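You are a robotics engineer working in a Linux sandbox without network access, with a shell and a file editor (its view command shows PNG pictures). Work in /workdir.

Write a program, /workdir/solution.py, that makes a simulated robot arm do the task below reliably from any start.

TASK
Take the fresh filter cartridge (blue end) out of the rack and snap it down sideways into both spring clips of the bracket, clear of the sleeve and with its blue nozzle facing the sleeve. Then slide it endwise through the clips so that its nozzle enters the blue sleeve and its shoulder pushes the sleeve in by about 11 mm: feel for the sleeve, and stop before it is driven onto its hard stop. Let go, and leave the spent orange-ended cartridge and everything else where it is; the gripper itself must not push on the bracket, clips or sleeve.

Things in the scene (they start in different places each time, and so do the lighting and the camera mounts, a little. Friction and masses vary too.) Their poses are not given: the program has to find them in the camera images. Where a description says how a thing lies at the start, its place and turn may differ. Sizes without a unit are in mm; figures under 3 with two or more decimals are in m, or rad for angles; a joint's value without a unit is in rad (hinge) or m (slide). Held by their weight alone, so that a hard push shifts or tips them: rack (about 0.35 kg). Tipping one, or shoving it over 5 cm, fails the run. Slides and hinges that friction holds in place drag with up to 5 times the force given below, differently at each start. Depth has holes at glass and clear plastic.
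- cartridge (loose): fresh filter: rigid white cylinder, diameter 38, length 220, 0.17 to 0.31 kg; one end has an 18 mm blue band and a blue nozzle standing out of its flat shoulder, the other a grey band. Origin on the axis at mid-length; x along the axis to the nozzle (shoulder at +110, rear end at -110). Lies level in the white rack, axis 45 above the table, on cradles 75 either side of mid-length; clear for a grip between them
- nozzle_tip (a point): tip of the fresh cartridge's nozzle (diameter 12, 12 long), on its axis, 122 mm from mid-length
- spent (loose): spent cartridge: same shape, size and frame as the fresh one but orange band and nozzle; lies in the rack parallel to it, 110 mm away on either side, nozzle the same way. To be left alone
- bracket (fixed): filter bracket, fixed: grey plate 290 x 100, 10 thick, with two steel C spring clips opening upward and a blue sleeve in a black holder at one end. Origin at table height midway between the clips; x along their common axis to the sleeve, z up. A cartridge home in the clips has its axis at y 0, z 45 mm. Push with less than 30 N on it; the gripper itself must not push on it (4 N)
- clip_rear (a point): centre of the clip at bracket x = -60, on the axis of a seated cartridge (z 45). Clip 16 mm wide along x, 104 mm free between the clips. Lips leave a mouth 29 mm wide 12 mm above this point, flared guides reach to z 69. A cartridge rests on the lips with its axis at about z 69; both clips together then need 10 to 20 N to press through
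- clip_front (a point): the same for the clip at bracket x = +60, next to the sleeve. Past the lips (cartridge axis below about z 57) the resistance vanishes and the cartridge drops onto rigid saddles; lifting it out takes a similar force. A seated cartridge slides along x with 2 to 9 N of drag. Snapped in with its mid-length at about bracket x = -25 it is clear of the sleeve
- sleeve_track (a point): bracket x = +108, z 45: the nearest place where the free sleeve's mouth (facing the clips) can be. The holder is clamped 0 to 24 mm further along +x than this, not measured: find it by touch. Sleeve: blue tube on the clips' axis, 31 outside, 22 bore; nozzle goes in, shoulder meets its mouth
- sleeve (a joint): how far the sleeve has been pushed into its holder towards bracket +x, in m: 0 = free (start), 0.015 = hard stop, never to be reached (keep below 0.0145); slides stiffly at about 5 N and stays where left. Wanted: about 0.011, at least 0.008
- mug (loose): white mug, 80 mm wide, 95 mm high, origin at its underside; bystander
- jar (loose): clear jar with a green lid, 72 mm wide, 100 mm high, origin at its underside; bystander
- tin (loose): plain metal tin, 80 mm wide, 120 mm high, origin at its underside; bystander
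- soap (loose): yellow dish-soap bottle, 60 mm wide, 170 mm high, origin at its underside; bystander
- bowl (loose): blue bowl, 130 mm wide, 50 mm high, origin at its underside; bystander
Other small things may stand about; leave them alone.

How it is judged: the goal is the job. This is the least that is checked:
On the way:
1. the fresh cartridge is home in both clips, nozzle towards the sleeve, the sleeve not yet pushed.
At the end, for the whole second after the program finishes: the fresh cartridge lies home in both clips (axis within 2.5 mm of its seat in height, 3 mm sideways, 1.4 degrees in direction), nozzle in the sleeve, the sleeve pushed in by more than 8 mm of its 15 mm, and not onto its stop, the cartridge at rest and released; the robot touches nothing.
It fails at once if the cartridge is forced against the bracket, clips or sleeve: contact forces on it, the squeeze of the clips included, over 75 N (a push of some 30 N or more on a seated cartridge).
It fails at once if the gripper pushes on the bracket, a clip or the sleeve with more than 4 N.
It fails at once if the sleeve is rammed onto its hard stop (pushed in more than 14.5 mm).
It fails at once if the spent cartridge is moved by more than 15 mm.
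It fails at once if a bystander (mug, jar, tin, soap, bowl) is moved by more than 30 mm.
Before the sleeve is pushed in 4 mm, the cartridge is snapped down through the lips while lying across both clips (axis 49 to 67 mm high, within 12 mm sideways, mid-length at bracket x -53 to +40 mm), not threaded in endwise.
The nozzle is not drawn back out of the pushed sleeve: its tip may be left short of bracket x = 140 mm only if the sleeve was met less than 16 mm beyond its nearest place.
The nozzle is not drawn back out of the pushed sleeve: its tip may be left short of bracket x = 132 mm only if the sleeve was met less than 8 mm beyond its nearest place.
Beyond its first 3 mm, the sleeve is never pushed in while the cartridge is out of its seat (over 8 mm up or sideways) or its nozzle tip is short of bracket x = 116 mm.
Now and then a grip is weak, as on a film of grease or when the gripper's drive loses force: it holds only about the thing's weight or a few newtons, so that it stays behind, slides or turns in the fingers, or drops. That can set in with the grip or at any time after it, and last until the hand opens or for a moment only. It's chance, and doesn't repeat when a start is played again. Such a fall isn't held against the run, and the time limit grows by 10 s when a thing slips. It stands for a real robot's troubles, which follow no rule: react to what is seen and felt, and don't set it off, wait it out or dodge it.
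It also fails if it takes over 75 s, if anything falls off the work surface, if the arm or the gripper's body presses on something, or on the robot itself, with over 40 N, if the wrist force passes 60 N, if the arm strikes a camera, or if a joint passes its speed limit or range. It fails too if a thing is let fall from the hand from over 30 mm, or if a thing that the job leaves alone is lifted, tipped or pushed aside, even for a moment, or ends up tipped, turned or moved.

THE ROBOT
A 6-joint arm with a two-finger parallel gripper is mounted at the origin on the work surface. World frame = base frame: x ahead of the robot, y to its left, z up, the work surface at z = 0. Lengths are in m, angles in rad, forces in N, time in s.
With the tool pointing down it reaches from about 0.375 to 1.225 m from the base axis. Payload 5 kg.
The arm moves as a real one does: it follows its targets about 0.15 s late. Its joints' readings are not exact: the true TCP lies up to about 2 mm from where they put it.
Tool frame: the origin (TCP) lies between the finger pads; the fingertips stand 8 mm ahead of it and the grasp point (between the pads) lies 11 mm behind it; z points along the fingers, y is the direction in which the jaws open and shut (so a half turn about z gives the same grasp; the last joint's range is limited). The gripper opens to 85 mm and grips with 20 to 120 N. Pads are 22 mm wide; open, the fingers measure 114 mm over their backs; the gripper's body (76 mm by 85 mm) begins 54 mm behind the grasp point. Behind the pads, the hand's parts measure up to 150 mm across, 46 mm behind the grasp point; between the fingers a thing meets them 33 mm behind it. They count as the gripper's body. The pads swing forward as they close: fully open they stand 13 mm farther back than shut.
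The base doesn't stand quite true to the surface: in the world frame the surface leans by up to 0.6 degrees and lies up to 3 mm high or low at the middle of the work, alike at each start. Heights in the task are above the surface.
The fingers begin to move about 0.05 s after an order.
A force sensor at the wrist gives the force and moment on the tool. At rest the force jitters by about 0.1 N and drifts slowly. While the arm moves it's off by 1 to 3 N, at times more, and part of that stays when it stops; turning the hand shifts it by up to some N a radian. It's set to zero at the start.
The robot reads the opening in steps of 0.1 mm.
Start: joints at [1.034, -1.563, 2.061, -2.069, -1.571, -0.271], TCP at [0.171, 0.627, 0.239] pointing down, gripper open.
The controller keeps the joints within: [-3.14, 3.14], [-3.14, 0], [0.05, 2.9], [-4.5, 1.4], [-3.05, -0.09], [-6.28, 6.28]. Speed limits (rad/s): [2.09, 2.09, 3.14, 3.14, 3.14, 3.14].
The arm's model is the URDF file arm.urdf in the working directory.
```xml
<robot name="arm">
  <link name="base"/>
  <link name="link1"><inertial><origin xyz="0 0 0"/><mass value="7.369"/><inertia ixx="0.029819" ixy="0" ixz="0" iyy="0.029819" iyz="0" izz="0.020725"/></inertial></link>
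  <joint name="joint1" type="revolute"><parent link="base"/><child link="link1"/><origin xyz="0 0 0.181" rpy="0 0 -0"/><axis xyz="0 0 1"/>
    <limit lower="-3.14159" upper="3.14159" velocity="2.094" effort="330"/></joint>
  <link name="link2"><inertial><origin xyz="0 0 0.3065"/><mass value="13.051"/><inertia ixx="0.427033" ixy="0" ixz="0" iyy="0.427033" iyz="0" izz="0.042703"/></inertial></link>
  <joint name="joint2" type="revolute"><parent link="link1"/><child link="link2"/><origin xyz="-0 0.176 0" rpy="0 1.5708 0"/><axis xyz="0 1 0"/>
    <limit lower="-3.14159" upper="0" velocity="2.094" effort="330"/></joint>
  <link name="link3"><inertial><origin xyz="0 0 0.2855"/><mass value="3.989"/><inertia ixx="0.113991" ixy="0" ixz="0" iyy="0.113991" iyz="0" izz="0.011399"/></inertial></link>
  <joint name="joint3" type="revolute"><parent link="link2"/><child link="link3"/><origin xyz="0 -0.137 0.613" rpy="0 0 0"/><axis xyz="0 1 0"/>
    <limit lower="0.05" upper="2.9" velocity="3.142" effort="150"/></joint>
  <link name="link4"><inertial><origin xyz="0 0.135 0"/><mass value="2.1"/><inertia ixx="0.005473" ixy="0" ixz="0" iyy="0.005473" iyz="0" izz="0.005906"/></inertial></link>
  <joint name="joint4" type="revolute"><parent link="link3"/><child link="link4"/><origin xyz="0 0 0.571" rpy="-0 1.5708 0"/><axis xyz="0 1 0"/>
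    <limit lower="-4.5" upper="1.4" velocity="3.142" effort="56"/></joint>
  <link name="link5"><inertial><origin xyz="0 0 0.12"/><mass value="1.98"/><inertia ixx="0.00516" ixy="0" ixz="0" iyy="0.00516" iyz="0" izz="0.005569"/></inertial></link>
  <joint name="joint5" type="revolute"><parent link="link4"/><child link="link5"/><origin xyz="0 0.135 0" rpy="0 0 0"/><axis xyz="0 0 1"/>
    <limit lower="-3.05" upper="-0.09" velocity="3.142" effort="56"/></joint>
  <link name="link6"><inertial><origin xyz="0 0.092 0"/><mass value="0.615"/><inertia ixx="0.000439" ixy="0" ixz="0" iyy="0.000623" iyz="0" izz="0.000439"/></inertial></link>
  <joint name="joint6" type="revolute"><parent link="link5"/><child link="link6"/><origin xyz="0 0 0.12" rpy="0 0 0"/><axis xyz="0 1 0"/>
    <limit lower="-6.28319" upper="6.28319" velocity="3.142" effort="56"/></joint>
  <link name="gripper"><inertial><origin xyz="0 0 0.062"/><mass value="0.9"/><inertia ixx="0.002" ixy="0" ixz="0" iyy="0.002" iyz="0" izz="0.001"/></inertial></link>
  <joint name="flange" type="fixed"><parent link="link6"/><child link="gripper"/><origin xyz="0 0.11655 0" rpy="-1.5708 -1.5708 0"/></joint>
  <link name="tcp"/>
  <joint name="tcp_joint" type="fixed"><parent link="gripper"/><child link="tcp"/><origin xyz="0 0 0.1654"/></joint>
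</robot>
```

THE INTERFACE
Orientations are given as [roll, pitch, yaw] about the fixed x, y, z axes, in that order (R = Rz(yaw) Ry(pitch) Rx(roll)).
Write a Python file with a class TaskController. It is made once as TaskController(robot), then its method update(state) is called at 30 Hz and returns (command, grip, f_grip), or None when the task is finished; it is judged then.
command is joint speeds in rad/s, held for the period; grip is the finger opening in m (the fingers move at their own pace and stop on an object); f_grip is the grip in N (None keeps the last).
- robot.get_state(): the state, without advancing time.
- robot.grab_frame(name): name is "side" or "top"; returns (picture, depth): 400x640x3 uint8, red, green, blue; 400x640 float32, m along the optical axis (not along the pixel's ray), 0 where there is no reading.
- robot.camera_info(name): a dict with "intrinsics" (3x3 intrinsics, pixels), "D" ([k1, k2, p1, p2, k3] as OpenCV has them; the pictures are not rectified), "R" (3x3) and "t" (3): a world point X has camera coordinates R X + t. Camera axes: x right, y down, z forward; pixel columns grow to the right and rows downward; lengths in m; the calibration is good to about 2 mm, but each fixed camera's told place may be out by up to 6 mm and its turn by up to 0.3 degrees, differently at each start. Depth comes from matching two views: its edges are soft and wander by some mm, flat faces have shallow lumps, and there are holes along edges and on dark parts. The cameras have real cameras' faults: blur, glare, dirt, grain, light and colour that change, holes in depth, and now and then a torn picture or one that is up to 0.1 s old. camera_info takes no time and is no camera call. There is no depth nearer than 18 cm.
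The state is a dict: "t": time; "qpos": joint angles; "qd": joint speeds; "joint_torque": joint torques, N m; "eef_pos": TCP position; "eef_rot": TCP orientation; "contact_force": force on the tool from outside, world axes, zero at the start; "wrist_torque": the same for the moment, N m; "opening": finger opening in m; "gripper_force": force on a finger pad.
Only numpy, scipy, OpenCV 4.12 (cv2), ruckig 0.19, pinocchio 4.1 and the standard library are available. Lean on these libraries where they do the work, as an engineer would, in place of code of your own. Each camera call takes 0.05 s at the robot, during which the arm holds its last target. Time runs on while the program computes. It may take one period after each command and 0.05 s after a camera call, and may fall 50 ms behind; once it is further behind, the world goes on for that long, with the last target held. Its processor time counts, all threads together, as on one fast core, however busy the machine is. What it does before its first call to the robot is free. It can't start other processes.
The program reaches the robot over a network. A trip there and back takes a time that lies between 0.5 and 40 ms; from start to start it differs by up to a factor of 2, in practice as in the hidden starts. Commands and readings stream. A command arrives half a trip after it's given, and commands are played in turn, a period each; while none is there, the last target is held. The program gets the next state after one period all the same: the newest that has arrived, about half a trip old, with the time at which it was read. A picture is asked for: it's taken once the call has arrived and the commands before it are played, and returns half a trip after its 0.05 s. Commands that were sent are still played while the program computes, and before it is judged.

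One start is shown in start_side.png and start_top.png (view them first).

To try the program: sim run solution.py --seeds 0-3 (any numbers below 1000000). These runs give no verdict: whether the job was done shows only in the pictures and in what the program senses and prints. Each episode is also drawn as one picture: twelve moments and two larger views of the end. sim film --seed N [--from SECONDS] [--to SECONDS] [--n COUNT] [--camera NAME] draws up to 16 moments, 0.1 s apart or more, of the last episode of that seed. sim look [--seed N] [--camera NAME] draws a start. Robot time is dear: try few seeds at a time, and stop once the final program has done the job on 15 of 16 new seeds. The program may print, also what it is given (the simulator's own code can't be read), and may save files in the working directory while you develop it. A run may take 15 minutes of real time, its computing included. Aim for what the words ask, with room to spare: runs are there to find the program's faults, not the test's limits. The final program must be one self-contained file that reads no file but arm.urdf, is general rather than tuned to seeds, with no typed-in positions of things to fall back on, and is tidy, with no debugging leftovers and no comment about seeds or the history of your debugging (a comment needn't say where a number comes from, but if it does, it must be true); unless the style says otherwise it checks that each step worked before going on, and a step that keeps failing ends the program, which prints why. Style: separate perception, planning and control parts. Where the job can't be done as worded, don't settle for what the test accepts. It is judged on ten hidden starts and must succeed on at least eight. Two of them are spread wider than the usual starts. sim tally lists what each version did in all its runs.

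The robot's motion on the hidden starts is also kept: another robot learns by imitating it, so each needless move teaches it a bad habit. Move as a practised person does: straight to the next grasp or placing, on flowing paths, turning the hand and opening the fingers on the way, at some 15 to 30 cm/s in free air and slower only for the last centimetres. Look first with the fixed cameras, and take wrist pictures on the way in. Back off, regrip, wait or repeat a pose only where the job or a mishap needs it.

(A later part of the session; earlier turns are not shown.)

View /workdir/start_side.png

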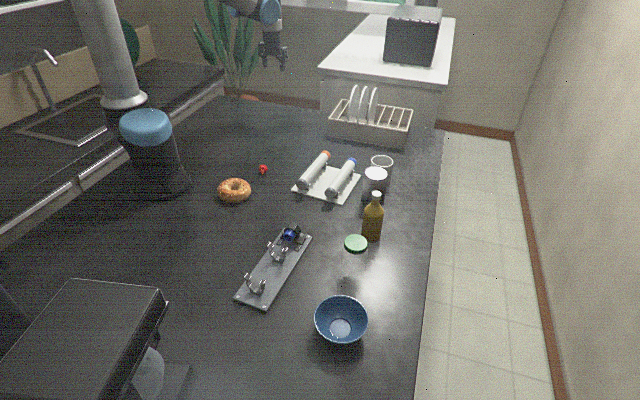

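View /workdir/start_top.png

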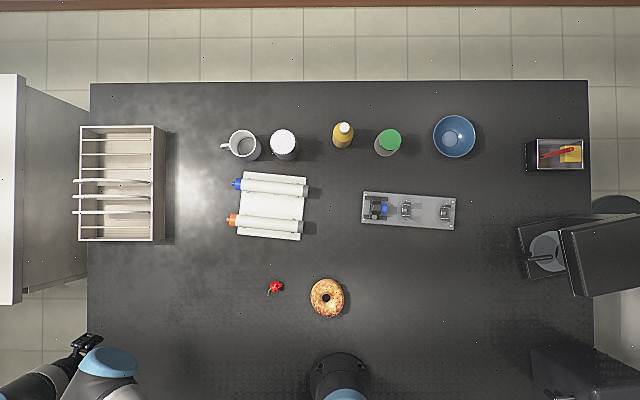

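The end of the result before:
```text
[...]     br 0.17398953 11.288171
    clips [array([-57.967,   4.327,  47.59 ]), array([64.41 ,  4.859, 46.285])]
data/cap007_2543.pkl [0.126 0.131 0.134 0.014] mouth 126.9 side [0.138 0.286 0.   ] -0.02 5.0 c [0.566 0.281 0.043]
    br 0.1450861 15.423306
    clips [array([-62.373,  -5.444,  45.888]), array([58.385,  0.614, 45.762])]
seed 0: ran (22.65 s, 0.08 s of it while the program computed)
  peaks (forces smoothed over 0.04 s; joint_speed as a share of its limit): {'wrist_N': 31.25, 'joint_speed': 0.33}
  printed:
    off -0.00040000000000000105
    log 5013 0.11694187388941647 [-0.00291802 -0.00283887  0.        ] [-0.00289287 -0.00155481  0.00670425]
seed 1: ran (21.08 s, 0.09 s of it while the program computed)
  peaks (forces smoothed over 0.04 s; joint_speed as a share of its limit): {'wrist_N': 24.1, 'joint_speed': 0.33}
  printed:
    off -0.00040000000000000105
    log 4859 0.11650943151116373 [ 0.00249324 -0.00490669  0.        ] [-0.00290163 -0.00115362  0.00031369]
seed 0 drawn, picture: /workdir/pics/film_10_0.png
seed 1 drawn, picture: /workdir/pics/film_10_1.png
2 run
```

View /workdir/pics/film_10_0.png

```bash
cd /workdir; cat > pl.py <<'E'
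import pickle,sys,numpy as np,cv2
class Frame: pass
class U(pickle.Unpickler):
    def find_class(s,m,n): return Frame if n=='Frame' else super().find_class(m,n)
def load(f): return U(open(f,'rb')).load()
if __name__=='__main__':
  log,pics,b,m=load(sys.argv[1])
  for i,r in enumerate(log):
    if r[0] in('reach','carry') and i%12: continue
    if r[0] in('press','slide','end') and i%3: continue
    if i%2 and r[0] not in('press','slide','end'): continue
    print('%-6s %5.2f'%r[:2],' '.join('%6.1f'%(x*1e3) for x in r[2:8]),'|',' '.join('%5.1f'%x for x in r[9:12]),'|',' '.join('%5.2f'%x for x in r[12:15]),'| %4.1f %3.0f'%(r[15]*1e3,r[16]))
E
python3 pl.py data/log_5013.pkl
python3 - <<'E'
from pl import *
rows=[]
for f in('5013','4859'):
    p=load(f'data/log_{f}.pkl')[1]
    for c,sl in(('top',np.s_[110:330,140:520]),('side',np.s_[110:330,110:490])):
        rows.append(np.hstack([cv2.resize(p[k][c][0][sl],None,fx=1.7,fy=1.7) for k in('hover','end','up')]))
cv2.imwrite('pics/a.png',np.vstack(rows)[...,::-1])
E
```

View /workdir/pics/a.png

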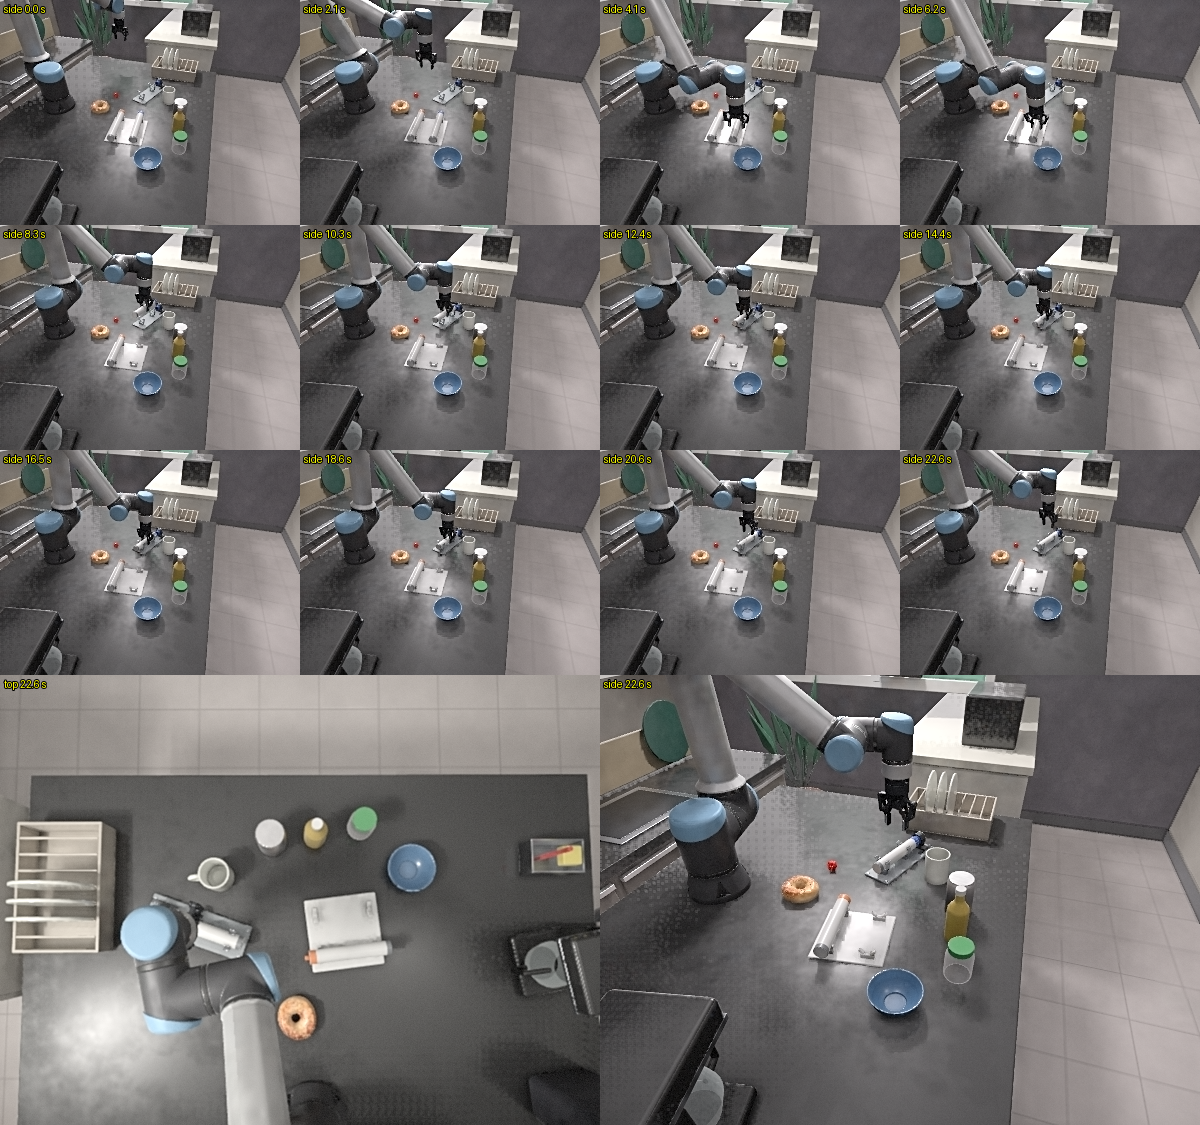

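```text
reach   0.00  223.6  431.4  245.1  223.6  431.4  245.1 |   0.0   0.0   0.0 | -0.00 -0.00  0.00 | 85.4   0
reach   0.70  213.4  420.0  243.7  190.0  394.1  240.4 |   0.6   1.7   0.1 |  0.12 -0.12 -0.01 | 66.0   0
reach   1.10  146.6  345.2  234.6  111.0  306.4  229.4 |   0.1   0.2  -0.3 |  0.00 -0.02  0.00 | 66.0   0
reach   1.50   67.1  256.8  223.5   31.3  218.0  218.4 |   0.9   0.4  -0.1 |  0.00 -0.02 -0.00 | 66.0   0
reach   1.90  -12.4  168.5  212.3  -48.3  129.6  207.3 |   0.1  -0.1  -0.0 |  0.01 -0.00 -0.00 | 66.0   0
reach   2.30  -91.9   80.2  201.2 -127.9   41.3  196.3 |   0.8   0.8   0.5 |  0.00 -0.01 -0.00 | 66.0   0
reach   2.70 -171.5   -8.0  190.2 -207.5  -47.1  185.2 |   0.7   0.8  -0.8 | -0.00 -0.01 -0.00 | 66.0   0
reach   3.10 -251.1  -96.3  179.2 -286.2 -134.5  174.0 |   1.1   0.3   0.4 | -0.00 -0.01 -0.01 | 66.0   0
reach   3.50 -311.1 -162.7  151.0 -316.8 -168.4  117.7 |  -0.3  -0.6   0.2 | -0.12  0.10  0.01 | 66.0   0
reach   3.90 -316.8 -168.6   73.9 -316.8 -168.4   47.7 |  -0.5   0.1  -1.2 | -0.00 -0.00  0.00 | 66.0   0
settle  4.17 -316.7 -168.2   45.1 -316.8 -168.4   43.0 |  -0.5   0.6  -0.5 | -0.01 -0.01 -0.00 | 66.0   0
settle  4.23 -316.8 -168.2   43.7 -316.8 -168.4   43.0 |  -0.2   0.3  -0.2 | -0.00 -0.00 -0.00 | 66.0   0
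settle  4.30 -316.8 -168.3   43.3 -316.8 -168.4   43.0 |  -0.1   0.4   0.1 | -0.01 -0.00  0.00 | 66.0   0
settle  4.37 -316.7 -168.3   43.1 -316.8 -168.4   43.0 |  -0.0   0.5  -0.2 | -0.00 -0.02  0.00 | 66.0   0
settle  4.43 -316.7 -168.3   43.0 -316.8 -168.4   43.0 |  -0.0   0.6  -0.0 | -0.01 -0.00  0.01 | 66.0   0
settle  4.50 -316.8 -168.4   43.0 -316.8 -168.4   43.0 |  -0.0   0.3   0.1 | -0.01 -0.00  0.00 | 66.0   0
settle  4.57 -316.7 -168.4   43.0 -316.8 -168.4   43.0 |  -0.2   0.4  -0.0 | -0.01 -0.00 -0.00 | 66.0   0
close   4.63 -316.7 -168.4   43.0 -316.8 -168.4   43.0 |   0.1   0.0   0.1 |  0.00 -0.00  0.01 | 66.0   0
close   4.70 -316.8 -168.4   43.0 -316.8 -168.4   43.0 |   0.1   0.2   0.0 |  0.00 -0.00 -0.00 | 65.5   0
close   4.77 -316.8 -168.4   43.0 -316.8 -168.4   43.0 |  -0.2   0.1  -0.1 |  0.01  0.00  0.01 | 63.2   0
close   4.83 -316.7 -168.4   43.0 -316.8 -168.4   43.0 |  -0.2   0.1   0.0 |  0.00 -0.00 -0.00 | 60.9   0
close   4.90 -316.7 -168.4   43.0 -316.8 -168.4   43.0 |   0.1   0.0  -0.1 |  0.00 -0.00  0.01 | 58.6   0
close   4.97 -316.7 -168.4   43.0 -316.8 -168.4   43.0 |  -0.0  -0.1   0.1 | -0.00  0.00  0.00 | 56.2   0
close   5.03 -316.7 -168.4   43.0 -316.8 -168.4   43.0 |  -0.1   0.1  -0.1 |  0.00  0.00  0.01 | 53.9   0
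close   5.10 -316.7 -168.4   43.0 -316.8 -168.4   43.0 |  -0.2   0.0  -0.1 |  0.01  0.00  0.00 | 51.6   0
close   5.17 -316.8 -168.4   43.0 -316.8 -168.4   43.0 |  -0.5   0.1  -0.0 |  0.00  0.01 -0.00 | 49.2   0
close   5.23 -316.7 -168.4   43.0 -316.8 -168.4   43.0 |  -0.2  -0.0   0.2 |  0.00 -0.00 -0.01 | 46.9   0
close   5.30 -316.7 -168.4   43.0 -316.8 -168.4   43.0 |   0.1   0.0  -0.2 |  0.00  0.00  0.00 | 44.6   0
close   5.37 -316.7 -168.4   43.0 -316.8 -168.4   43.0 |  -0.0  -0.2   0.1 |  0.00 -0.01 -0.00 | 42.2   0
close   5.43 -316.8 -168.4   43.0 -316.8 -168.4   43.0 |   0.1   0.1  -0.2 |  0.00 -0.00 -0.00 | 39.9   0
centre  5.50 -316.7 -168.5   43.1 -316.7 -168.5   43.0 |   1.4  -1.0   4.0 | -0.29 -0.35  0.00 | 37.6   9
centre  5.57 -316.7 -168.5   43.1 -316.6 -168.7   43.0 |  -0.3   0.2   0.1 |  0.01 -0.00  0.00 | 38.7   0
grip    5.63 -316.6 -168.5   43.0 -316.6 -168.7   43.0 |  -0.1   0.2   0.1 |  0.01  0.01 -0.01 | 38.8   0
grip    5.70 -316.6 -168.6   43.0 -316.6 -168.7   43.0 |  -0.0   0.3  -0.0 |  0.00  0.00 -0.00 | 38.3   0
grip    5.77 -316.6 -168.9   43.3 -316.6 -168.7   43.0 |  -0.4   3.5   8.3 |  0.94  0.09 -0.07 | 36.1  79
grip    5.83 -316.6 -168.9   43.3 -316.6 -168.7   43.0 |  -0.5   3.7   8.6 |  0.97  0.12 -0.06 | 36.1  79
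grip    5.90 -316.6 -168.9   43.3 -316.6 -168.7   43.0 |  -0.6   3.8   8.8 |  0.99  0.14 -0.06 | 36.1  79
grip    5.97 -316.6 -168.9   43.2 -316.6 -168.7   43.0 |  -0.8   3.8   8.9 |  0.99  0.15 -0.06 | 36.1  79
grip    6.03 -316.6 -168.9   43.3 -316.6 -168.7   43.0 |  -0.6   3.7   8.7 |  1.00  0.15 -0.05 | 36.1  79
grip    6.10 -316.6 -168.9   43.3 -316.6 -168.7   43.0 |  -0.4   3.9   8.9 |  0.99  0.14 -0.05 | 36.1  79
grip    6.17 -316.6 -168.9   43.3 -316.6 -168.7   43.0 |  -0.6   4.1   8.9 |  0.99  0.14 -0.05 | 36.1  79
carry   6.30 -316.6 -168.9   43.3 -316.6 -168.7   43.8 |  -0.7   3.8   8.7 |  0.98  0.14 -0.05 | 36.1  79
carry   6.70 -316.6 -168.5   68.1 -316.6 -168.7  101.4 |   0.1  -0.9  -2.3 | -0.01  0.01  0.00 | 36.0  80
carry   7.10 -307.3 -163.7  122.6 -281.7 -148.6  125.0 |  -0.9  -0.7  -0.9 | -0.10  0.18  0.00 | 36.0  80
carry   7.50 -227.4 -117.7  124.9 -183.2  -91.7  125.0 |  -0.1   0.1  -1.8 | -0.01  0.00  0.00 | 36.0  80
carry   7.90 -127.4  -60.0  124.9  -83.0  -33.9  125.0 |   0.8   0.1  -1.4 | -0.01 -0.00 -0.00 | 36.0  80
carry   8.30  -40.5   -9.5  124.6  -25.5   -0.8  118.4 |   1.0  -0.5  -1.7 |  0.09 -0.17 -0.01 | 36.0  80
carry   8.70  -25.0   -0.3   92.2  -24.8   -0.4   82.1 |  -0.3  -0.7  -2.5 | -0.01 -0.01  0.00 | 36.0  80
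hover   8.83  -25.0   -0.1   84.0  -24.8   -0.4   82.0 |   0.0  -0.3  -2.8 | -0.00 -0.00 -0.01 | 36.0  80
hover   8.90  -25.0   -0.1   82.6  -24.8   -0.4   82.0 |  -0.1  -0.4  -2.4 | -0.01 -0.00 -0.00 | 36.0  80
hover   8.97  -24.9   -0.2   82.1  -24.8   -0.4   82.0 |  -0.2  -0.3  -1.8 | -0.01 -0.00  0.00 | 36.0  80
hover   9.03  -24.9   -0.2   82.0  -24.8   -0.4   82.0 |  -0.0  -0.5  -1.7 | -0.00 -0.00  0.00 | 36.0  80
hover   9.10  -24.9   -0.2   81.9  -24.8   -0.4   82.0 |   0.2  -0.3  -1.9 | -0.01 -0.00 -0.00 | 36.0  80
hover   9.17  -24.9   -0.2   81.9  -24.8   -0.4   82.0 |  -0.1  -0.4  -1.8 | -0.01  0.00  0.00 | 36.0  80
hover   9.23  -24.9   -0.2   81.9  -24.8   -0.4   82.0 |  -0.1  -0.4  -1.9 | -0.01 -0.00  0.01 | 36.0  80
hover   9.30  -24.9   -0.2   81.9  -24.8   -0.4   82.0 |  -0.1  -0.5  -1.9 | -0.01  0.00 -0.00 | 36.0  80
hover   9.48  -24.9   -0.2   81.9  -24.8   -0.4   82.0 |  -0.0  -0.5  -1.9 | -0.01 -0.00  0.00 | 36.0  80
hover   9.55  -24.9   -0.2   81.9  -24.8   -0.4   82.0 |  -0.0  -0.4  -1.8 | -0.01  0.00  0.00 | 36.0  80
press   9.62  -24.9   -0.2   81.9  -24.8   -0.4   81.6 |   0.0  -0.0  -0.0 | -0.00  0.00  0.01 | 36.0  80
press   9.72  -24.9   -0.2   81.8  -24.8   -0.4   80.4 |  -0.1   0.1   0.1 |  0.01 -0.00 -0.00 | 36.0  80
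press   9.82  -24.9   -0.2   81.1  -24.8   -0.4   79.2 |   0.2  -0.2  -0.1 | -0.00 -0.01 -0.00 | 36.0  80
press   9.92  -24.9   -0.2   80.0  -24.8   -0.4   78.0 |   0.2   0.0   0.0 |  0.00 -0.01 -0.00 | 36.0  80
press  10.02  -24.9   -0.2   78.8  -24.8   -0.4   76.8 |  -0.0   0.3  -0.0 |  0.01 -0.00 -0.00 | 36.0  80
press  10.12  -24.9   -0.2   77.6  -24.8   -0.4   75.6 |   0.2  -0.4  -0.0 |  0.00 -0.01 -0.01 | 36.0  80
press  10.22  -24.9   -0.2   76.4  -24.8   -0.4   74.4 |   0.1   0.1  -0.0 | -0.00 -0.01 -0.00 | 36.0  80
press  10.32  -24.9   -0.2   75.2  -24.8   -0.4   73.2 |  -0.2  -0.1  -0.0 |  0.00 -0.01  0.00 | 36.0  80
press  10.42  -24.9   -0.2   74.0  -24.8   -0.4   72.0 |   0.1   0.0   0.3 | -0.01 -0.01 -0.00 | 36.0  80
press  10.52  -24.9   -0.2   72.8  -24.8   -0.4   70.8 |   0.2  -0.0  -0.1 | -0.00 -0.01 -0.00 | 36.0  80
press  10.62  -24.9   -0.2   71.6  -24.8   -0.4   69.6 |   0.0   0.2   0.9 |  0.09 -0.05  0.03 | 36.0  80
press  10.72  -24.8   -0.3   70.6  -24.8   -0.2   68.4 |  -0.4   4.5  10.0 |  1.23  0.01  0.04 | 36.0  81
press  10.82  -24.6   -0.3   69.5  -24.8    0.3   67.2 |  -0.6   8.1  13.9 |  2.15 -0.04  0.06 | 36.0  81
press  10.92  -24.6    0.1   68.3  -24.8    1.0   66.0 |  -0.0  10.0  15.5 |  2.71 -0.18  0.07 | 36.0  82
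press  11.02  -24.6    0.9   67.1  -24.8    1.9   64.8 |  -0.0  11.0  14.3 |  2.99 -0.22  0.09 | 36.0  81
press  11.12  -24.7    1.7   65.7  -24.8    2.7   63.6 |  -0.1  11.6  11.9 |  3.03 -0.27  0.15 | 36.0  81
press  11.22  -24.7    2.5   64.6  -24.8    3.5   62.4 |  -0.4   9.3  12.9 |  2.36 -0.04  0.19 | 36.0  81
press  11.32  -24.6    2.9   63.6  -24.8    4.0   61.2 |  -0.7   6.5  14.9 |  1.67 -0.11  0.15 | 36.0  82
press  11.42  -24.5    3.2   62.7  -24.8    4.3   60.0 |  -1.0   4.2  16.1 |  1.13 -0.11  0.11 | 36.0  82
press  11.52  -24.4    3.4   61.6  -24.8    4.5   58.8 |  -0.3   2.8  16.7 |  0.74 -0.24  0.10 | 36.0  82
press  11.62  -24.3    3.6   60.5  -24.8    4.6   57.6 |  -0.4   1.9  16.8 |  0.48 -0.30  0.06 | 36.0  82
press  11.72  -24.3    3.7   59.4  -24.8    4.7   56.4 |   0.0   1.0  16.1 |  0.28 -0.44  0.06 | 36.0  82
press  11.82  -24.3    3.8   58.2  -24.8    4.7   55.2 |  -0.0   0.3  15.1 |  0.14 -0.47  0.04 | 36.0  82
press  11.92  -24.3    3.8   56.9  -24.8    4.7   54.0 |   0.3  -0.3  14.3 |  0.06 -0.51  0.04 | 36.0  81
press  12.02  -24.3    3.9   55.7  -24.8    4.7   52.8 |   0.3  -0.6  12.0 | -0.08 -0.52  0.04 | 36.0  81
press  12.12  -24.4    4.0   54.4  -24.8    4.6   51.6 |   0.7  -1.2  10.2 | -0.23 -0.54  0.03 | 36.0  81
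press  12.22  -24.5    4.0   53.1  -24.8    4.6   50.7 |   0.8  -1.5   7.4 | -0.41 -0.49  0.02 | 36.0  81
press  12.32  -24.6    4.1   51.8  -24.8    4.5   50.3 |   1.0  -2.3   4.2 | -0.60 -0.41  0.00 | 36.0  80
press  12.42  -24.7    4.1   51.0  -24.8    4.3   49.9 |   0.8  -2.3   2.4 | -0.69 -0.28  0.00 | 36.0  80
press  12.52  -24.7    4.1   50.4  -24.8    4.2   49.5 |   0.8  -2.7   1.6 | -0.68 -0.20 -0.00 | 36.0  80
press  12.62  -24.7    4.1   49.9  -24.8    4.1   49.1 |   0.7  -2.5   0.9 | -0.63 -0.16  0.00 | 36.0  80
press  12.72  -24.8    4.0   49.5  -24.8    3.9   48.7 |   0.8  -1.9  -0.3 | -0.54 -0.13  0.01 | 36.0  80
press  12.82  -24.8    4.0   49.0  -24.8    3.8   48.3 |   0.6  -1.8  -0.9 | -0.46 -0.08  0.00 | 36.0  80
press  12.92  -24.9    3.9   48.5  -24.8    3.8   47.9 |   0.4  -1.6  -1.3 | -0.41 -0.02  0.01 | 36.0  80
press  13.02  -24.9    3.9   48.1  -24.8    3.7   47.5 |   0.5  -1.9  -1.9 | -0.39 -0.01  0.02 | 36.0  80
press  13.12  -24.9    3.9   47.6  -24.8    3.6   47.1 |   0.3  -1.4  -2.2 | -0.35  0.03  0.02 | 36.0  80
press  13.22  -24.9    3.8   47.2  -24.8    3.6   46.7 |   0.2  -1.2  -2.5 | -0.30  0.05  0.03 | 36.0  80
press  13.32  -25.0    3.8   46.8  -24.8    3.5   46.3 |  -0.2  -1.4  -2.9 | -0.27  0.11  0.03 | 36.0  80
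press  13.42  -25.0    3.8   46.3  -24.8    3.5   45.9 |   0.1  -0.9  -3.1 | -0.25  0.10  0.03 | 36.0  80
press  13.52  -25.0    3.8   45.9  -24.8    3.5   45.5 |   0.2  -0.7  -3.2 | -0.23  0.11  0.03 | 36.0  80
press  13.62  -25.0    3.8   45.5  -24.8    3.5   45.1 |   0.1  -0.7  -3.5 | -0.22  0.12  0.02 | 36.0  80
press  13.72  -25.0    3.8   45.1  -24.8    3.5   44.7 |  -0.1  -0.6  -3.5 | -0.22  0.12  0.03 | 36.0  80
press  13.82  -25.0    3.8   44.7  -24.8    3.5   44.3 |  -0.1  -1.0  -3.5 | -0.22  0.11  0.03 | 36.0  80
press  13.92  -25.0    3.8   44.3  -24.8    3.5   43.9 |  -0.1  -0.5  -3.5 | -0.20  0.09  0.01 | 36.0  80
press  14.02  -25.0    3.8   43.9  -24.8    3.5   43.5 |   0.0  -0.6  -3.0 | -0.17  0.08  0.03 | 36.0  80
press  14.12  -25.0    3.8   43.5  -24.8    3.5   43.1 |  -0.2  -0.8  -2.8 | -0.15  0.07  0.01 | 36.0  80
press  14.22  -25.0    3.7   43.1  -24.8    3.5   42.7 |  -0.1  -0.3  -2.2 | -0.07  0.04  0.05 | 36.0  80
press  14.32  -25.0    3.7   42.7  -24.8    3.5   42.3 |  -0.1   0.4  -1.0 |  0.06  0.03  0.07 | 36.0  80
press  14.42  -24.9    3.6   42.5  -24.8    3.6   41.9 |  -2.6   3.2   7.9 |  0.90  0.75  0.16 | 36.0  81
seated 14.48  -24.9    3.6   42.4  -24.8    3.6   41.9 |  -6.4   8.4  19.2 |  2.31  1.73  0.15 | 36.0  83
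seated 14.55  -24.9    3.6   42.3  -24.8    3.6   41.9 |  -8.8  11.5  26.4 |  3.17  2.40  0.14 | 36.0  83
seated 14.62  -24.8    3.6   42.3  -24.8    3.6   41.9 |  -9.5  12.3  28.4 |  3.41  2.56  0.14 | 36.0  84
seated 14.68  -24.8    3.6   42.3  -24.8    3.6   41.9 |  -9.6  12.8  28.7 |  3.51  2.63  0.13 | 36.0  84
seated 14.75  -24.8    3.6   42.3  -24.8    3.7   42.1 |  -9.9  12.8  29.0 |  3.53  2.63  0.14 | 36.0  84
seated 14.82  -24.8    3.6   42.3  -24.8    3.9   42.7 |  -9.4  12.2  27.6 |  3.37  2.53  0.14 | 36.0  84
seated 14.88  -24.8    3.7   42.4  -24.8    4.1   43.0 |  -5.1   5.1  13.1 |  1.36  1.32  0.15 | 36.0  82
seated 14.95  -24.8    3.8   42.5  -24.8    4.1   43.0 |  -0.1  -2.1  -1.9 | -0.62 -0.03  0.08 | 36.0  81
seated 15.02  -24.8    3.9   42.7  -24.8    4.0   42.8 |   0.5  -2.7  -4.2 | -0.82 -0.24 -0.07 | 36.0  80
seated 15.08  -24.9    4.0   42.8  -24.8    3.9   42.7 |   1.2  -3.0  -4.7 | -0.91 -0.29 -0.11 | 36.0  80
seated 15.15  -24.9    4.0   42.7  -24.8    3.9   42.6 |   0.4  -2.2  -3.0 | -0.69 -0.17 -0.05 | 36.0  80
seated 15.22  -24.9    3.9   42.7  -24.8    3.9   42.5 |  -0.2  -1.9  -0.9 | -0.48  0.03 -0.00 | 36.0  81
seated 15.28  -24.9    3.9   42.6  -24.8    3.8   42.5 |  -0.7  -1.4   0.8 | -0.35  0.19  0.04 | 36.0  81
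seated 15.35  -24.9    3.8   42.6  -24.8    3.8   42.5 |  -1.5  -1.0   2.1 | -0.23  0.31  0.08 | 36.0  81
slide  15.42  -24.9    3.8   42.6  -24.4    3.8   42.5 |  -1.9  -0.3   2.7 | -0.16  0.41  0.11 | 36.0  81
slide  15.52  -24.8    3.8   42.5  -23.2    3.8   42.5 |  -3.6  -0.7   2.9 | -0.21  0.83  0.15 | 36.0  81
slide  15.62  -24.1    3.7   42.5  -22.0    3.7   42.6 |  -3.8  -1.1   3.1 | -0.19  0.96  0.19 | 36.0  81
slide  15.72  -23.1    3.8   42.5  -20.8    3.7   42.6 |  -3.6  -0.7   3.0 | -0.11  0.96  0.18 | 36.0  81
slide  15.82  -21.9    3.8   42.5  -19.6    3.7   42.6 |  -3.8  -0.3   2.8 | -0.04  0.95  0.19 | 36.0  81
slide  15.92  -20.7    3.7   42.5  -18.4    3.7   42.6 |  -3.6  -0.1   2.3 | -0.01  0.93  0.18 | 36.0  81
slide  16.02  -19.6    3.8   42.5  -17.2    3.7   42.6 |  -3.6   0.0   2.2 | -0.02  0.91  0.17 | 36.0  81
slide  16.12  -18.4    3.8   42.5  -16.0    3.7   42.6 |  -3.5  -0.1   2.1 | -0.00  0.91  0.18 | 36.0  81
slide  16.22  -17.2    3.8   42.5  -14.8    3.7   42.6 |  -3.7   0.1   2.2 |  0.03  0.91  0.17 | 36.0  81
slide  16.32  -16.0    3.8   42.5  -13.6    3.7   42.6 |  -3.6   0.4   2.3 |  0.06  0.92  0.18 | 36.0  81
slide  16.42  -14.8    3.8   42.5  -12.4    3.7   42.6 |  -4.1   0.1   2.3 |  0.06  0.92  0.18 | 36.0  81
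slide  16.52  -13.6    3.8   42.5  -11.2    3.7   42.6 |  -3.3   0.2   2.1 |  0.02  0.89  0.17 | 36.0  81
slide  16.62  -12.4    3.8   42.5  -10.0    3.7   42.6 |  -3.6   0.0   1.9 |  0.02  0.89  0.17 | 36.0  81
slide  16.72  -11.2    3.8   42.5   -8.8    3.7   42.6 |  -3.2   0.4   2.1 |  0.04  0.90  0.17 | 36.0  81
slide  16.82  -10.0    3.8   42.5   -7.6    3.7   42.6 |  -3.4   0.1   2.1 |  0.07  0.91  0.18 | 36.0  81
slide  16.92   -8.8    3.8   42.5   -6.4    3.7   42.6 |  -3.7   0.1   2.1 |  0.06  0.91  0.18 | 36.0  81
slide  17.02   -7.6    3.8   42.5   -5.2    3.7   42.7 |  -3.6   0.1   2.1 |  0.06  0.91  0.18 | 36.0  81
slide  17.12   -6.4    3.8   42.5   -4.0    3.7   42.7 |  -3.5   0.2   2.4 |  0.08  0.90  0.18 | 36.0  81
slide  17.22   -5.2    3.8   42.5   -2.8    3.7   42.7 |  -3.6   0.2   1.8 |  0.08  0.89  0.17 | 36.0  81
slide  17.32   -4.0    3.8   42.5   -1.6    3.7   42.7 |  -3.6   0.0   1.7 |  0.06  0.88  0.17 | 36.0  81
slide  17.42   -2.8    3.9   42.5   -0.4    3.7   42.6 |  -3.8   0.2   1.4 |  0.07  0.89  0.17 | 36.0  81
slide  17.52   -1.6    3.9   42.5    0.8    3.8   42.6 |  -3.7   0.5   2.0 |  0.11  0.94  0.17 | 36.0  81
slide  17.62   -0.4    3.9   42.5    2.0    3.8   42.7 |  -3.7   0.5   2.2 |  0.15  0.95  0.18 | 36.0  81
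slide  17.72    0.8    3.9   42.5    3.2    3.8   42.7 |  -3.4   1.1   2.2 |  0.13  0.94  0.18 | 36.0  81
slide  17.82    2.0    3.9   42.5    4.4    3.8   42.7 |  -3.8   0.4   2.2 |  0.07  0.91  0.17 | 36.0  81
slide  17.92    3.2    3.9   42.5    5.6    3.8   42.7 |  -3.3   0.1   1.8 |  0.01  0.88  0.16 | 36.0  81
slide  18.02    4.4    3.9   42.5    6.8    3.8   42.6 |  -3.6   0.4   1.7 |  0.02  0.90  0.17 | 36.0  81
slide  18.12    5.6    3.9   42.5    8.0    3.8   42.6 |  -3.4  -0.0   2.2 |  0.05  0.90  0.17 | 36.0  81
slide  18.22    6.8    3.9   42.5    9.2    3.8   42.7 |  -3.9   0.2   2.2 |  0.07  0.92  0.17 | 36.0  81
slide  18.32    8.0    3.9   42.5   10.4    3.8   42.7 |  -3.9   0.1   2.4 |  0.08  0.94  0.17 | 36.0  81
slide  18.42    9.2    3.9   42.5   11.6    3.8   42.7 |  -3.7   0.3   2.2 |  0.07  0.92  0.17 | 36.0  81
slide  18.52   10.2    4.0   42.5   12.8    3.9   42.8 | -15.9   1.7  11.0 |  0.50  4.19  0.20 | 36.0  82
slide  18.62   11.1    4.0   42.5   14.0    3.9   43.0 | -15.0   0.8   8.3 |  0.19  3.97  0.19 | 36.0  82
slide  18.72   12.3    4.0   42.6   15.2    3.9   43.1 | -13.2  -2.0   2.1 | -0.54  3.50  0.15 | 36.0  81
slide  18.82   13.4    4.1   42.6   16.4    3.8   43.0 | -12.1  -2.4  -0.1 | -0.71  3.30  0.11 | 36.0  81
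end    18.92   14.6    4.1   42.6   16.4    3.8   43.0 | -12.4  -2.1   0.4 | -0.56  3.31  0.18 | 36.0  81
end    19.02   15.3    4.0   42.6   16.4    3.8   43.0 | -13.0  -1.9   1.0 | -0.45  3.36  0.19 | 36.0  81
end    19.12   15.5    4.0   42.6   16.4    3.8   43.0 | -12.7  -1.9   1.3 | -0.44  3.37  0.19 | 36.0  81
end    19.22   15.6    4.0   42.6   16.4    3.8   43.0 | -12.8  -1.8   1.2 | -0.44  3.40  0.20 | 36.0  81
end    19.32   15.6    4.0   42.6   16.4    3.8   43.0 | -13.0  -1.8   1.2 | -0.44  3.41  0.19 | 36.0  81
end    19.53   15.6    4.0   42.6   16.4    3.8   43.0 |  -9.7  -0.7  -3.8 | -0.17  2.52  0.08 | 36.6  48
end    19.63   16.3    3.8   42.9   16.4    3.8   43.0 |   0.5  -0.2   2.2 | -0.01 -0.02 -0.00 | 50.5   0
end    19.73   16.4    3.8   43.0   16.4    3.8   43.0 |   0.2  -0.2   2.2 | -0.01 -0.01 -0.01 | 59.9   0
end    19.83   16.4    3.8   43.0   16.4    3.8   43.0 |   0.3  -0.1   2.1 | -0.00 -0.01 -0.00 | 60.0   0
end    19.93   16.4    3.8   43.1   16.4    3.8   43.0 |   0.4   0.0   1.7 | -0.00 -0.01 -0.01 | 60.0   0
end    20.03   16.4    3.8   43.0   16.4    3.8   43.9 |   0.1  -0.2   2.0 |  0.01 -0.01  0.00 | 60.0   0
end    20.13   16.3    3.9   43.3   16.4    3.8   49.6 |   0.0  -0.1   1.7 |  0.01 -0.01  0.00 | 60.0   0
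end    20.23   16.3    3.9   45.8   16.4    3.8   63.2 |  -0.1   0.1   0.7 | -0.01 -0.01  0.00 | 60.0   0
end    20.33   16.2    4.0   53.8   16.4    3.8   84.3 |   0.1  -0.2   0.5 | -0.00 -0.01 -0.00 | 60.0   0
end    20.43   16.3    3.9   69.1   16.4    3.8  108.8 |   0.3   0.2   1.0 | -0.01 -0.01 -0.00 | 60.0   0
end    20.53   16.4    3.7   90.3   16.4    3.8  131.9 |  -0.0  -0.0   1.6 | -0.01 -0.01 -0.00 | 60.0   0
end    20.63   16.6    3.5  113.7   16.4    3.8  148.7 |  -0.5  -0.5   1.7 | -0.01 -0.02 -0.00 | 60.0   0
end    20.73   16.7    3.4  134.6   16.4    3.8  157.6 |   0.1   0.7   1.9 |  0.00 -0.01 -0.00 | 60.0   0
end    20.83   16.7    3.4  149.4   16.4    3.8  159.9 |  -0.1   0.1   3.4 | -0.00 -0.01 -0.00 | 60.0   0
end    20.93   16.6    3.5  156.9   16.4    3.8  160.0 |  -0.1   0.0   2.1 |  0.00 -0.01 -0.00 | 60.0   0
end    21.03   16.5    3.7  159.3   16.4    3.8  160.0 |   0.3   0.0   2.0 |  0.00 -0.02  0.00 | 60.0   0
end    21.13   16.4    3.7  159.9   16.4    3.8  160.0 |   0.3  -0.1   1.7 |  0.00 -0.00 -0.00 | 60.0   0
end    21.23   16.4    3.8  160.0   16.4    3.8  160.0 |   0.3  -0.2   1.9 |  0.01 -0.01 -0.00 | 60.0   0
```

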